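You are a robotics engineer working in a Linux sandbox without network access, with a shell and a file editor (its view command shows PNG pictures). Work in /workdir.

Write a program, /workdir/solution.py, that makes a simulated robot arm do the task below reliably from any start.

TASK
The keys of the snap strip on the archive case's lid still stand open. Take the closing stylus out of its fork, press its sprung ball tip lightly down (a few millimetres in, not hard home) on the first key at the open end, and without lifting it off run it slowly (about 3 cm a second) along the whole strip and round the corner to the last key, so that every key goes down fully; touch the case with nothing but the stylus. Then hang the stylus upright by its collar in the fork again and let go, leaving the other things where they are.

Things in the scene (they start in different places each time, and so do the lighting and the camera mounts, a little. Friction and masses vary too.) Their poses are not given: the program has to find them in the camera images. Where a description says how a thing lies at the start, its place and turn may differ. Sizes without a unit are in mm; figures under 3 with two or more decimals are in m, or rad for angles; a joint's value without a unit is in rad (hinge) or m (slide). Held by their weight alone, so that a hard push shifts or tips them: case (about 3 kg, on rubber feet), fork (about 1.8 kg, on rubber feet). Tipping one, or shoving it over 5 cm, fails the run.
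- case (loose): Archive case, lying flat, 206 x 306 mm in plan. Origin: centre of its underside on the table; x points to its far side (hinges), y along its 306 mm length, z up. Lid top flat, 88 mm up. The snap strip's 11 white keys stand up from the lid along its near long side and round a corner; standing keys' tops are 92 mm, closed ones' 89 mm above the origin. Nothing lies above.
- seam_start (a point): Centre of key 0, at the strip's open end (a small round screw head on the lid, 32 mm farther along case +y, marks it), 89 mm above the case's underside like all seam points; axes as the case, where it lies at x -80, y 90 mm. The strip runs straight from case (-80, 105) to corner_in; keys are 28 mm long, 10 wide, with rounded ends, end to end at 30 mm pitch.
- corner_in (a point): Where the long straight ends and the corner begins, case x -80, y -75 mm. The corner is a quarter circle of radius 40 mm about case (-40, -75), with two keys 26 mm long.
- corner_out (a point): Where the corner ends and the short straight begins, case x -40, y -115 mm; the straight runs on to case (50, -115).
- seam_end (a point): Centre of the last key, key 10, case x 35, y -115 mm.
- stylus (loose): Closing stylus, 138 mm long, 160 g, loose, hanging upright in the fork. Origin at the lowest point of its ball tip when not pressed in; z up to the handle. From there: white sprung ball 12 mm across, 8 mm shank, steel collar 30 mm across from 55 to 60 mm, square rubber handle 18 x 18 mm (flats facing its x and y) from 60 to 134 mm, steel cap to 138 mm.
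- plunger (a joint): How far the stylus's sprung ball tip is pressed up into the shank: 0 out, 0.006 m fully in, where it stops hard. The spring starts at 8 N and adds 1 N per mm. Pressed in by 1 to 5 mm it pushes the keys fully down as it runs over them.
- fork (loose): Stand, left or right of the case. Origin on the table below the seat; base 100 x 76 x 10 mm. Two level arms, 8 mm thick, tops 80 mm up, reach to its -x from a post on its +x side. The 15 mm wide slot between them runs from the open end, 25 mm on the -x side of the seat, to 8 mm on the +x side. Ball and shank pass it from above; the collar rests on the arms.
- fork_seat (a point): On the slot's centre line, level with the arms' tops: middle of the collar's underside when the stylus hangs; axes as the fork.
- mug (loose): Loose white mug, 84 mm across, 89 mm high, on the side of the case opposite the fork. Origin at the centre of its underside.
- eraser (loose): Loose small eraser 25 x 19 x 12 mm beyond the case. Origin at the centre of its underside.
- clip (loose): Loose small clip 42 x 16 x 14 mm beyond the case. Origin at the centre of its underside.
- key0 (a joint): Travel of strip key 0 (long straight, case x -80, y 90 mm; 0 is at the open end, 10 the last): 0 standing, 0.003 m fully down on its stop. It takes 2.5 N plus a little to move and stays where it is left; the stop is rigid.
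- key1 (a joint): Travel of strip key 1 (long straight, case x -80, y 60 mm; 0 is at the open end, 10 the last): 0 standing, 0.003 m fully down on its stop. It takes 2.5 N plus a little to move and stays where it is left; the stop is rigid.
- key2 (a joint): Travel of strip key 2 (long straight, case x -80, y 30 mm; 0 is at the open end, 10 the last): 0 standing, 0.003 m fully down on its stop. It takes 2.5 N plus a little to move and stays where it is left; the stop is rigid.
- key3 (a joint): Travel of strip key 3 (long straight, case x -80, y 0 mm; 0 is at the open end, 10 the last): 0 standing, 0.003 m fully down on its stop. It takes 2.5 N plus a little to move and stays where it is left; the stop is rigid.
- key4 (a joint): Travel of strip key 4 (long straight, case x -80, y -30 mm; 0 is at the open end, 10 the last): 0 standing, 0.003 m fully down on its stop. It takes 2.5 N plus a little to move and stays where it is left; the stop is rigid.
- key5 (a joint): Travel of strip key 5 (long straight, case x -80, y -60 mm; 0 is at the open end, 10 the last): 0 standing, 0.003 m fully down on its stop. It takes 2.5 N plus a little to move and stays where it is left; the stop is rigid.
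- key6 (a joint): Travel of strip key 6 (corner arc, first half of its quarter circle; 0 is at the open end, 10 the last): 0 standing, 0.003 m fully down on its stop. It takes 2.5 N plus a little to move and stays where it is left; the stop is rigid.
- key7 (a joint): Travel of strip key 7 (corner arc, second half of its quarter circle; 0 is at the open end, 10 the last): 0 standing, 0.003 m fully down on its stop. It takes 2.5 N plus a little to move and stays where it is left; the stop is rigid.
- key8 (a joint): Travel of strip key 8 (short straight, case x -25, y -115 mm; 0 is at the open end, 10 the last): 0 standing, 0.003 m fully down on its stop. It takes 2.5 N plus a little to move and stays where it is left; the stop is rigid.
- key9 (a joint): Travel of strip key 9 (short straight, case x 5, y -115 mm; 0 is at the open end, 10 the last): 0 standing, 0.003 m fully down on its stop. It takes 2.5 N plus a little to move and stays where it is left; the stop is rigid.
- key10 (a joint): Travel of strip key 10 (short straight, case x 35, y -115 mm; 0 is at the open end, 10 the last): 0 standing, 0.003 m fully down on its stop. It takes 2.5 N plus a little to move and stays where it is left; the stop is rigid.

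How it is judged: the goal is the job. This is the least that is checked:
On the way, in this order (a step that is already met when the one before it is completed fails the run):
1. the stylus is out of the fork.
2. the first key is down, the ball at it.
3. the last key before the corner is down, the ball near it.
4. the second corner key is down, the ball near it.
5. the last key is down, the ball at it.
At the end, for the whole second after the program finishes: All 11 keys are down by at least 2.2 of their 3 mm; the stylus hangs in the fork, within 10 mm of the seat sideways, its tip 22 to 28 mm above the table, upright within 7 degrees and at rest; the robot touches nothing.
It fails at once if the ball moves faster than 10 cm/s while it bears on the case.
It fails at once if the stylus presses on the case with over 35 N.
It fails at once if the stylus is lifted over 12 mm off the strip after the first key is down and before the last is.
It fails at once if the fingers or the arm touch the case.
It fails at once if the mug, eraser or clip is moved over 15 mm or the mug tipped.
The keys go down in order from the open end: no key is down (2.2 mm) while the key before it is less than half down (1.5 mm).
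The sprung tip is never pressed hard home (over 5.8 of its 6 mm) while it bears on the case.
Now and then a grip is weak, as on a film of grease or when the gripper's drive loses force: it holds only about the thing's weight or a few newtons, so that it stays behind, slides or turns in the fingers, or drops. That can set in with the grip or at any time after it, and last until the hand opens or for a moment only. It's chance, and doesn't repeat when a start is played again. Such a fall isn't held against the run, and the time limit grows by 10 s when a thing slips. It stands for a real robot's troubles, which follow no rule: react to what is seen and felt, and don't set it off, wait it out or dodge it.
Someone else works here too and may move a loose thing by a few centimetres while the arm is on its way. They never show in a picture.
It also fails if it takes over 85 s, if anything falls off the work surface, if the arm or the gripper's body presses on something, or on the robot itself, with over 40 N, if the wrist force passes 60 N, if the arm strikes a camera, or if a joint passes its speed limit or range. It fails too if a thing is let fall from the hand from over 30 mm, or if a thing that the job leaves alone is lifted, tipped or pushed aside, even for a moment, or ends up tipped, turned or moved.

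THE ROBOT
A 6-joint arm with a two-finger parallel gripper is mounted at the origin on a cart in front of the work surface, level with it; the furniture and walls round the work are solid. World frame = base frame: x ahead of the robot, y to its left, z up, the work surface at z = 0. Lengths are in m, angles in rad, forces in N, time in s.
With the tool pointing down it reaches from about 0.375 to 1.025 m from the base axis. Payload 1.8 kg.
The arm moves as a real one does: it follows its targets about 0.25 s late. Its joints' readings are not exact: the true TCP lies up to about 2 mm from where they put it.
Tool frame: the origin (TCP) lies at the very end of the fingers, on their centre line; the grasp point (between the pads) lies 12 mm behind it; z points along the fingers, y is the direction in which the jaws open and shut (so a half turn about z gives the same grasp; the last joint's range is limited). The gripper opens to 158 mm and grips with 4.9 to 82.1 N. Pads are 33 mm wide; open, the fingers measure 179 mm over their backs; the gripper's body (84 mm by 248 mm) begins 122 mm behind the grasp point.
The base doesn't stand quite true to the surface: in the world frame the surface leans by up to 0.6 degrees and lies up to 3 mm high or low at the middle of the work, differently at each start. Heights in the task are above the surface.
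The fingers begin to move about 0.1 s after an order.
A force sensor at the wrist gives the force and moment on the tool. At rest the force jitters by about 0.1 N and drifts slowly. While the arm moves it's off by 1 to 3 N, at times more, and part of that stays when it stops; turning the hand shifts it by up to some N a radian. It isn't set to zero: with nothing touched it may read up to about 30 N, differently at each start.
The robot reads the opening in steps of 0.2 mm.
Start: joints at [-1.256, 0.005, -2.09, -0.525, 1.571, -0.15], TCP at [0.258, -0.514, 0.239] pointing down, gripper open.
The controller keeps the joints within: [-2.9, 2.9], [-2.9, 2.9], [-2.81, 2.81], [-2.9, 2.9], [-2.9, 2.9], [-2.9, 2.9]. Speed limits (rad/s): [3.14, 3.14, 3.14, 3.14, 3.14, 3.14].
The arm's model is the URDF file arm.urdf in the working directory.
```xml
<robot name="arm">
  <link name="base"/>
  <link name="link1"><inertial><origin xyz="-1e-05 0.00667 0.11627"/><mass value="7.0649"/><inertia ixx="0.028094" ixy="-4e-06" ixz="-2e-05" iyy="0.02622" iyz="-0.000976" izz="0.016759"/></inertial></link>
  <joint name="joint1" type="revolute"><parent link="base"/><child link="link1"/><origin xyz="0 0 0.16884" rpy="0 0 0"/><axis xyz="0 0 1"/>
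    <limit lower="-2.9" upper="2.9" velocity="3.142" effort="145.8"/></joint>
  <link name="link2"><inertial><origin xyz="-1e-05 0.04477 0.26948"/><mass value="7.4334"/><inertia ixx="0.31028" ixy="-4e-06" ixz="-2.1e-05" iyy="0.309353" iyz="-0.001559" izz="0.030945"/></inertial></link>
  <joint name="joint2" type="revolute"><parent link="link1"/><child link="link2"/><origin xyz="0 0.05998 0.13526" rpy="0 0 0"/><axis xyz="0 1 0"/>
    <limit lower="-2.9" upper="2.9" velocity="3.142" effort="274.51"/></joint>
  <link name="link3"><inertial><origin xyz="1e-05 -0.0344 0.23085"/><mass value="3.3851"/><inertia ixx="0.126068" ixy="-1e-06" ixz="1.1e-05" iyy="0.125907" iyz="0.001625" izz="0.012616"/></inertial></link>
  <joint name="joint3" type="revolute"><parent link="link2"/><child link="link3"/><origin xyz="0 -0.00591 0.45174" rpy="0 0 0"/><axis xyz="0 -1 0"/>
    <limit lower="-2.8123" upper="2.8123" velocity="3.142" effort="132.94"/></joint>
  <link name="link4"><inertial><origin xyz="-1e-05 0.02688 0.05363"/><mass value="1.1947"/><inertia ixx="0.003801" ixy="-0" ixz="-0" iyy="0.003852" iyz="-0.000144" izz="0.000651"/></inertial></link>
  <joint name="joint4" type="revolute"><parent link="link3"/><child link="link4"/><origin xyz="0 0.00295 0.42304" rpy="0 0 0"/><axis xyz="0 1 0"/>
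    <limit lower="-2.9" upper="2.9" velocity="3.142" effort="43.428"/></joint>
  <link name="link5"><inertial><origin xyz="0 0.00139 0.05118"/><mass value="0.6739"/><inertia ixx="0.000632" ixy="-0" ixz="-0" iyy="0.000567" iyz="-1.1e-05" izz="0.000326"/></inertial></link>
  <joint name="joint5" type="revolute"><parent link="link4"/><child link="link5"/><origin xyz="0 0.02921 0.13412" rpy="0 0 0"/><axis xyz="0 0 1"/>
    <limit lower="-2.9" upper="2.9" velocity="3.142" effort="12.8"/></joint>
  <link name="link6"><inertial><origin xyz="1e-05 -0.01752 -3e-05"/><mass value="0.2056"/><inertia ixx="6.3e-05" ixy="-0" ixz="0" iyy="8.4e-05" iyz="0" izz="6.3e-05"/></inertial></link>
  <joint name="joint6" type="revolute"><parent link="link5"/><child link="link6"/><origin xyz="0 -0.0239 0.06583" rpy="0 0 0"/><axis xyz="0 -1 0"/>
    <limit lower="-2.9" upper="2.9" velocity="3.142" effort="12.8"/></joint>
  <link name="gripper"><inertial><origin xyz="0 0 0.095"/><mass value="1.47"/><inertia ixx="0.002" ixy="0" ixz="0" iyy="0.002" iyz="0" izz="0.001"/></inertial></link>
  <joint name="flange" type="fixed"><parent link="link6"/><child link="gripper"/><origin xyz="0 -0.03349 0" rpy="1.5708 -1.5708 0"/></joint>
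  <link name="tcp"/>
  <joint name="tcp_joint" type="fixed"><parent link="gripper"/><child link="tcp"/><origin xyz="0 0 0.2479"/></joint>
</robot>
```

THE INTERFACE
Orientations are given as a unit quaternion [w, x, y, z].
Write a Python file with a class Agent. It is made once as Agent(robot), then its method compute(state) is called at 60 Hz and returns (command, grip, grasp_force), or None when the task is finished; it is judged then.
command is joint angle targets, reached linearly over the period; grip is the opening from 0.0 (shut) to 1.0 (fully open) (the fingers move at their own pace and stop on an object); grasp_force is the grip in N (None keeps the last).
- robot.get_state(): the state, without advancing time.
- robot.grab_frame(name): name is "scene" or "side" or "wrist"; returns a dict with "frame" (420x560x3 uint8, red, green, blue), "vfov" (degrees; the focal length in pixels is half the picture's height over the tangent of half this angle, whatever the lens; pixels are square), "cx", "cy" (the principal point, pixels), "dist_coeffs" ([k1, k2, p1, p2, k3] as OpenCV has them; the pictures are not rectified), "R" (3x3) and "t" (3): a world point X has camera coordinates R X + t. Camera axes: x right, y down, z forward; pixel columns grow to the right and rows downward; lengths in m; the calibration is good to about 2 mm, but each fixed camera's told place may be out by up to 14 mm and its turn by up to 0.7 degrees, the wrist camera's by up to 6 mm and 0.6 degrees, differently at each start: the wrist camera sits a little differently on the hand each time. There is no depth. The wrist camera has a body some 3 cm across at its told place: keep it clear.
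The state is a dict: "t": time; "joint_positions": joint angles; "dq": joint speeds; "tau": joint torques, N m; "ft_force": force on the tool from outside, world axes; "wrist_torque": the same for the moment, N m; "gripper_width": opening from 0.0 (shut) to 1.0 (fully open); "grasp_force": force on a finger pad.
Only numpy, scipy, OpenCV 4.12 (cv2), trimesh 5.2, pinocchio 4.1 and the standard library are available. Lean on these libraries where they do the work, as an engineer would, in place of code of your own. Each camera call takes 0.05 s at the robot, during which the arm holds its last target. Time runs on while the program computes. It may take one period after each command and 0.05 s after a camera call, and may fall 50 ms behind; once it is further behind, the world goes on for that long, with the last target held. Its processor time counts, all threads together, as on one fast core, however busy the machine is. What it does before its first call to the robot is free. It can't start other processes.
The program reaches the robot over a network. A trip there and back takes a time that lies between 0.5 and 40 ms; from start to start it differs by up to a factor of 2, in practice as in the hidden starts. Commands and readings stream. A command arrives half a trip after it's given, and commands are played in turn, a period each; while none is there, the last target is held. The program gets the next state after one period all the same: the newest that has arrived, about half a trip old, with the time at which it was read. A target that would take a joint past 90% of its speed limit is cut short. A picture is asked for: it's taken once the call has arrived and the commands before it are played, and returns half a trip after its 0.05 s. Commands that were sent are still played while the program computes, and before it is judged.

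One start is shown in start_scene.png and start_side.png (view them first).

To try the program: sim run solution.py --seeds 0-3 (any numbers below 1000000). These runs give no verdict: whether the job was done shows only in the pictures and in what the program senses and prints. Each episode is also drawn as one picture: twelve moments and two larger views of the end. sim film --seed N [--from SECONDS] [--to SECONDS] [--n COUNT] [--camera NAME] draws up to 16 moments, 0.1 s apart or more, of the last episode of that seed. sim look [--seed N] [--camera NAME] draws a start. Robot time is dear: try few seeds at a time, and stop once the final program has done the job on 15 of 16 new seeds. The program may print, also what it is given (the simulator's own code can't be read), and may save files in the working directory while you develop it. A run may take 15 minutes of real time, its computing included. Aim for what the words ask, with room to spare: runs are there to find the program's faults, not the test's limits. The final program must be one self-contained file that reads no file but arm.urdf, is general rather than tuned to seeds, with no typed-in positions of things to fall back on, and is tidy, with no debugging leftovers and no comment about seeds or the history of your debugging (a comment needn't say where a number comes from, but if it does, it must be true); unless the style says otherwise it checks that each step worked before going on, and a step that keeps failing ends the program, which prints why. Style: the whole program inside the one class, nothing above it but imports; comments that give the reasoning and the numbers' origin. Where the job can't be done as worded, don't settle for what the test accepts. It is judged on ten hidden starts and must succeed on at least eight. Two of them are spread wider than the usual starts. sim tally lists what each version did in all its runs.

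```bash
cd /workdir; ls -la; sim --help; nproc; python3 -V
```

View /workdir/start_scene.png

View /workdir/start_side.png

```text
total 656
drwxr-xr-x  3 agent agent   4096 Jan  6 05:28 .
drwxr-xr-x 23 root  root    4096 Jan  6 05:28 ..
-rw-r--r--  1 agent agent   3046 Jan  1  1970 arm.urdf
drwxr-xr-x  2 agent agent   4096 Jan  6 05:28 pics
-rw-r--r--  1 agent agent 333388 Jan  1  1970 start_scene.png
-rw-r--r--  1 agent agent 318580 Jan  1  1970 start_side.png
usage: sim [-h] {run,look,film,tally} ...

positional arguments:
  {run,look,film,tally}

options:
  -h, --help            show this help message and exit
4
Python 3.13.15
```

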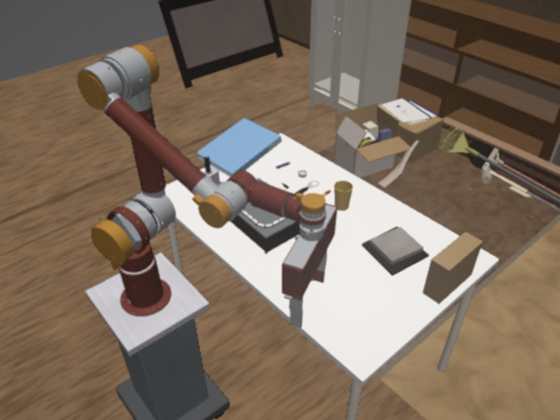

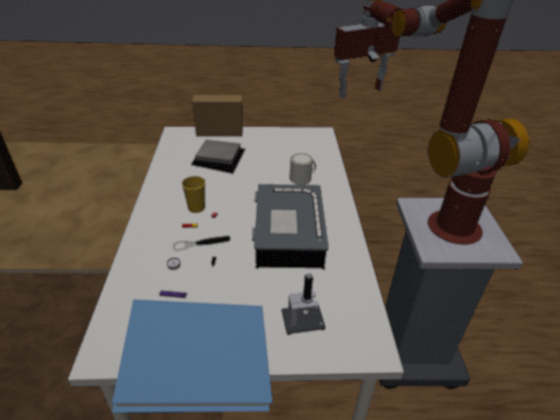

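```bash
cd /workdir; ls pics; sim run --help; sim look --help; sim film --help; for s in 1 2 3 4 5 6; do sim look --seed $s; done; sim look --seed 1 --camera wrist; ls pics
```

```text
usage: sim run [-h] [--seeds SEEDS] [--film] program

positional arguments:
  program

options:
  -h, --help     show this help message and exit
  --seeds SEEDS
  --film
usage: sim look [-h] [--seed SEED] [--camera CAMERA]

options:
  -h, --help       show this help message and exit
  --seed SEED
  --camera CAMERA
usage: sim film [-h] [--seed SEED] [--from START] [--to STOP] [--n N]
                [--camera CAMERA]

options:
  -h, --help       show this help message and exit
  --seed SEED
  --from START
  --to STOP
  --n N
  --camera CAMERA
picture: /workdir/pics/look_1.png
picture: /workdir/pics/look_2.png
picture: /workdir/pics/look_3.png
picture: /workdir/pics/look_4.png
picture: /workdir/pics/look_5.png
picture: /workdir/pics/look_6.png
picture: /workdir/pics/look_7.png
look_1.png
look_2.png
look_3.png
look_4.png
look_5.png
look_6.png
look_7.png
```

```bash
cd /workdir; python3 -c "
import cv2,numpy as np
im=[cv2.imread(f'pics/look_{i}.png') for i in range(1,8)]
print([i.shape for i in im])
cv2.imwrite('m.png',np.vstack([np.hstack(im[:3]),np.hstack(im[3:6])]))
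"
```

View /workdir/m.png

View /workdir/pics/look_7.png

```text
[(420, 560, 3), (420, 560, 3), (420, 560, 3), (420, 560, 3), (420, 560, 3), (420, 560, 3), (420, 560, 3)]
```

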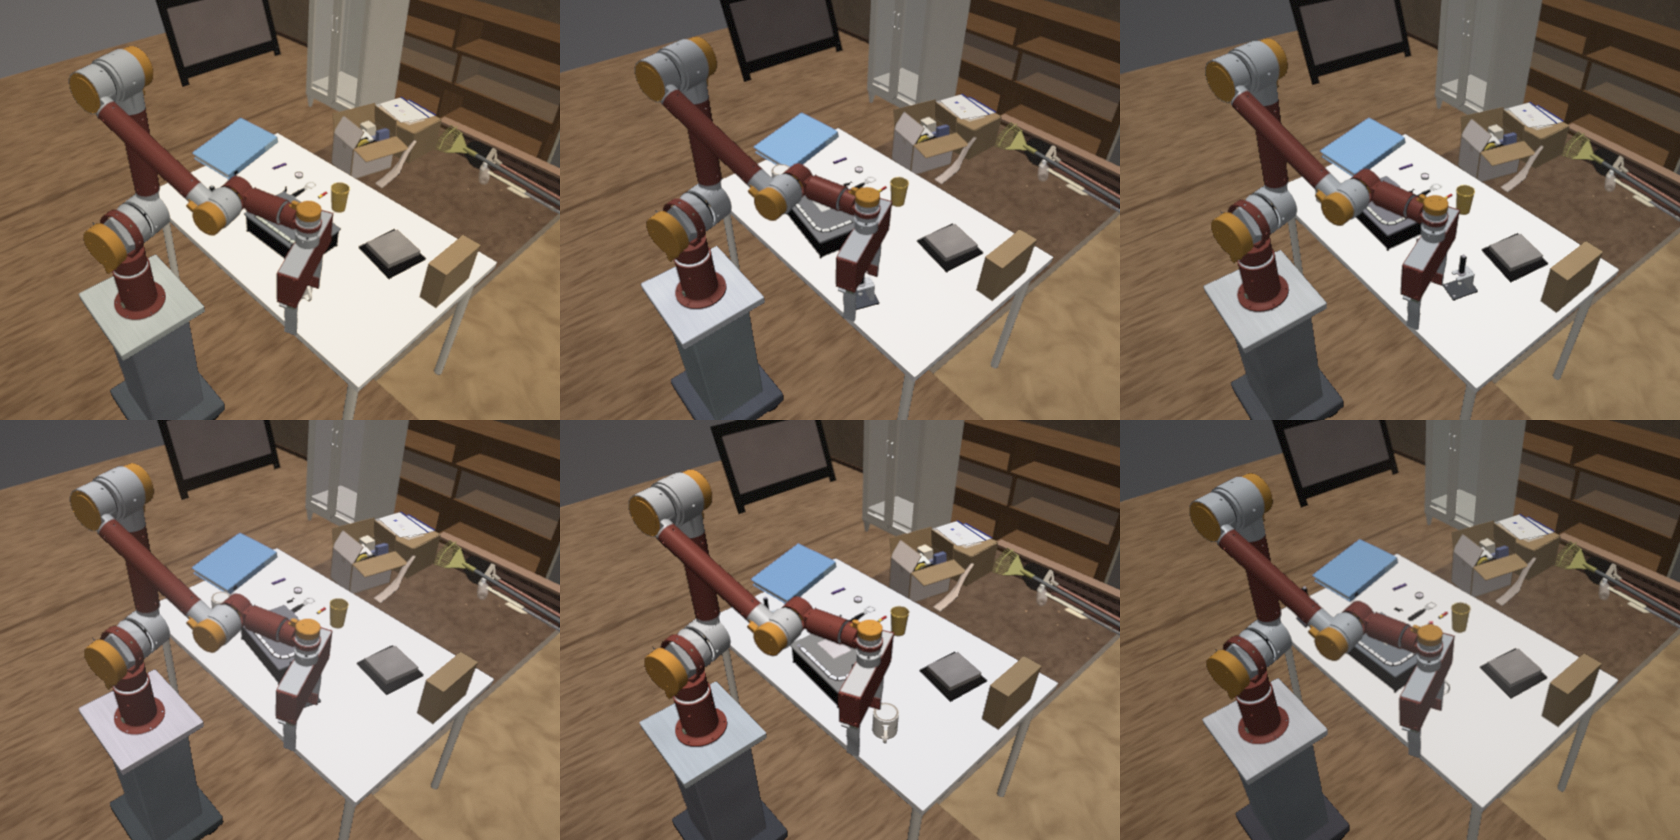

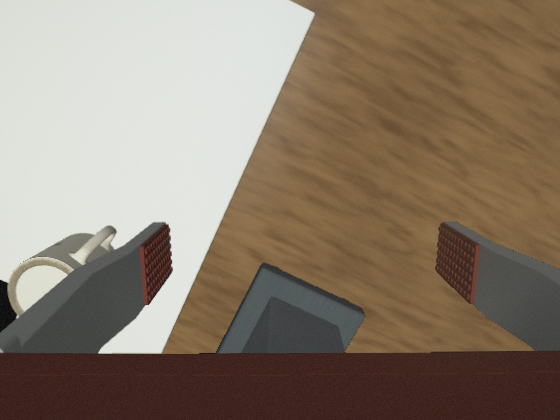

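```bash
cd /workdir; for s in 1 2 3 4 5 6; do sim look --seed $s --camera side; done; python3 -c "
import cv2,numpy as np
im=[cv2.imread(f'pics/look_{i}.png') for i in range(8,14)]
cv2.imwrite('m.png',np.vstack([np.hstack(im[:3]),np.hstack(im[3:6])]))
"
cat > p0.py <<'E'
import numpy as np, pinocchio as pin
class Agent:
    def __init__(s,robot):
        s.r=robot
        m=pin.buildModelFromUrdf('arm.urdf');d=m.createData()
        st=robot.get_state();print(st)
        q=np.array(st['joint_positions'])
        pin.framesForwardKinematics(m,d,q);T=d.oMf[m.getFrameId('tcp')].homogeneous
        np.set_printoptions(precision=4,suppress=True)
        print(T)
        for n in ('scene','side','wrist'):
            f=robot.grab_frame(n)
            print(n,{k:v for k,v in f.items() if k!='frame'})
            C=np.eye(4);C[:3,:3]=np.array(f['R']).T;C[:3,3]=-np.array(f['R']).T@f['t']
            print(C)
        print(np.linalg.inv(T)@C)
    def compute(s,st): return None
E
sim run p0.py --seeds 1
```

View /workdir/m.png

```text
picture: /workdir/pics/look_8.png
picture: /workdir/pics/look_9.png
picture: /workdir/pics/look_10.png
picture: /workdir/pics/look_11.png
picture: /workdir/pics/look_12.png
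picture: /workdir/pics/look_13.png
seed 1: ran (1.48 s)
  peaks (forces smoothed over 0.04 s; joint_speed as a share of its limit): {'wrist_N': 0.25, 'joint_speed': 0.0}
  printed:
    {'t': 0.0, 'joint_positions': array([-1.25549773,  0.01052061, -2.09055427, -0.51843562,  1.57085097,
           -0.15049592]), 'dq': array([-0.00371355,  0.00042454,  0.00087484,  0.00080763, -0.00439113,
            0.00082834]), 'tau': array([  0.21893794, -24.83396311,  30.79766196,  -5.49671231,
             0.04033152,   0.03315743]), 'ft_force': array([  2.33890448, -15.01443931,  -6.79720574]), 'wrist_torque': array([ 0.04035931,  0.01280333, -0.00074832]), 'grasp_force': 0.0, 'gripper_width': 0.9993222700785407}
    [[ 0.4491 -0.8935 -0.0036  0.2575]
     [-0.8934 -0.4491  0.0113 -0.5114]
     [-0.0117 -0.0018 -0.9999  0.2342]
     [ 0.      0.      0.      1.    ]]
    scene {'vfov': 45.20021977867486, 'cx': 275.95642486853734, 'cy': 207.87990149999627, 'dist_coeffs': array([-0.0588,  0.    ,  0.    ,  0.    ,  0.    ]), 'R': array([[ 0.7675, -0.641 , -0.0102],
           [-0.4097, -0.4781, -0.7769],
           [ 0.4932,  0.6004, -0.6295]]), 't': array([-0.4546,  0.3136,  1.6655])}
    [[ 0.7675 -0.4097  0.4932 -0.344 ]
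     [-0.641  -0.4781  0.6004 -1.1414]
     [-0.0102 -0.7769 -0.6295  1.2874]
     [ 0.      0.      0.      1.    ]]
    side {'vfov': 52.62013943051689, 'cx': 279.30672266364206, 'cy': 207.81570661122888, 'dist_coeffs': array([0.0209, 0.    , 0.    , 0.    , 0.    ]), 'R': array([[-0.9989,  0.0457,  0.0048],
           [ 0.0237,  0.6013, -0.7987],
           [-0.0394, -0.7977, -0.6017]]), 't': array([0.5646, 0.0592, 1.3996])}
    [[-0.9989  0.0237 -0.0394  0.6178]
     [ 0.0457  0.6013 -0.7977  1.0551]
     [ 0.0048 -0.7987 -0.6017  0.8868]
     [ 0.      0.      0.      1.    ]]
    wrist {'vfov': 55.6305973032855, 'cx': 280.2291736379386, 'cy': 204.90385190474527, 'dist_coeffs': array([-0.0196,  0.    ,  0.    ,  0.    ,  0.    ]), 'R': array([[-0.8935, -0.4491, -0.0006],
           [-0.4384,  0.8719,  0.2181],
           [-0.0975,  0.1951, -0.9759]]), 't': array([0.0192, 0.5313, 0.5908])}
    [[-0.8935 -0.4384 -0.0975  0.3077]
     [-0.4491  0.8719  0.1951 -0.5699]
     [-0.0006  0.2181 -0.9759  0.4607]
     [ 0.      0.      0.      1.    ]]
    [[ 0.     -0.9784 -0.2067  0.0721]
     [ 1.     -0.0002  0.0012 -0.019 ]
     [-0.0013 -0.2067  0.9784 -0.2273]
     [ 0.      0.      0.      1.    ]]
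1 run
```

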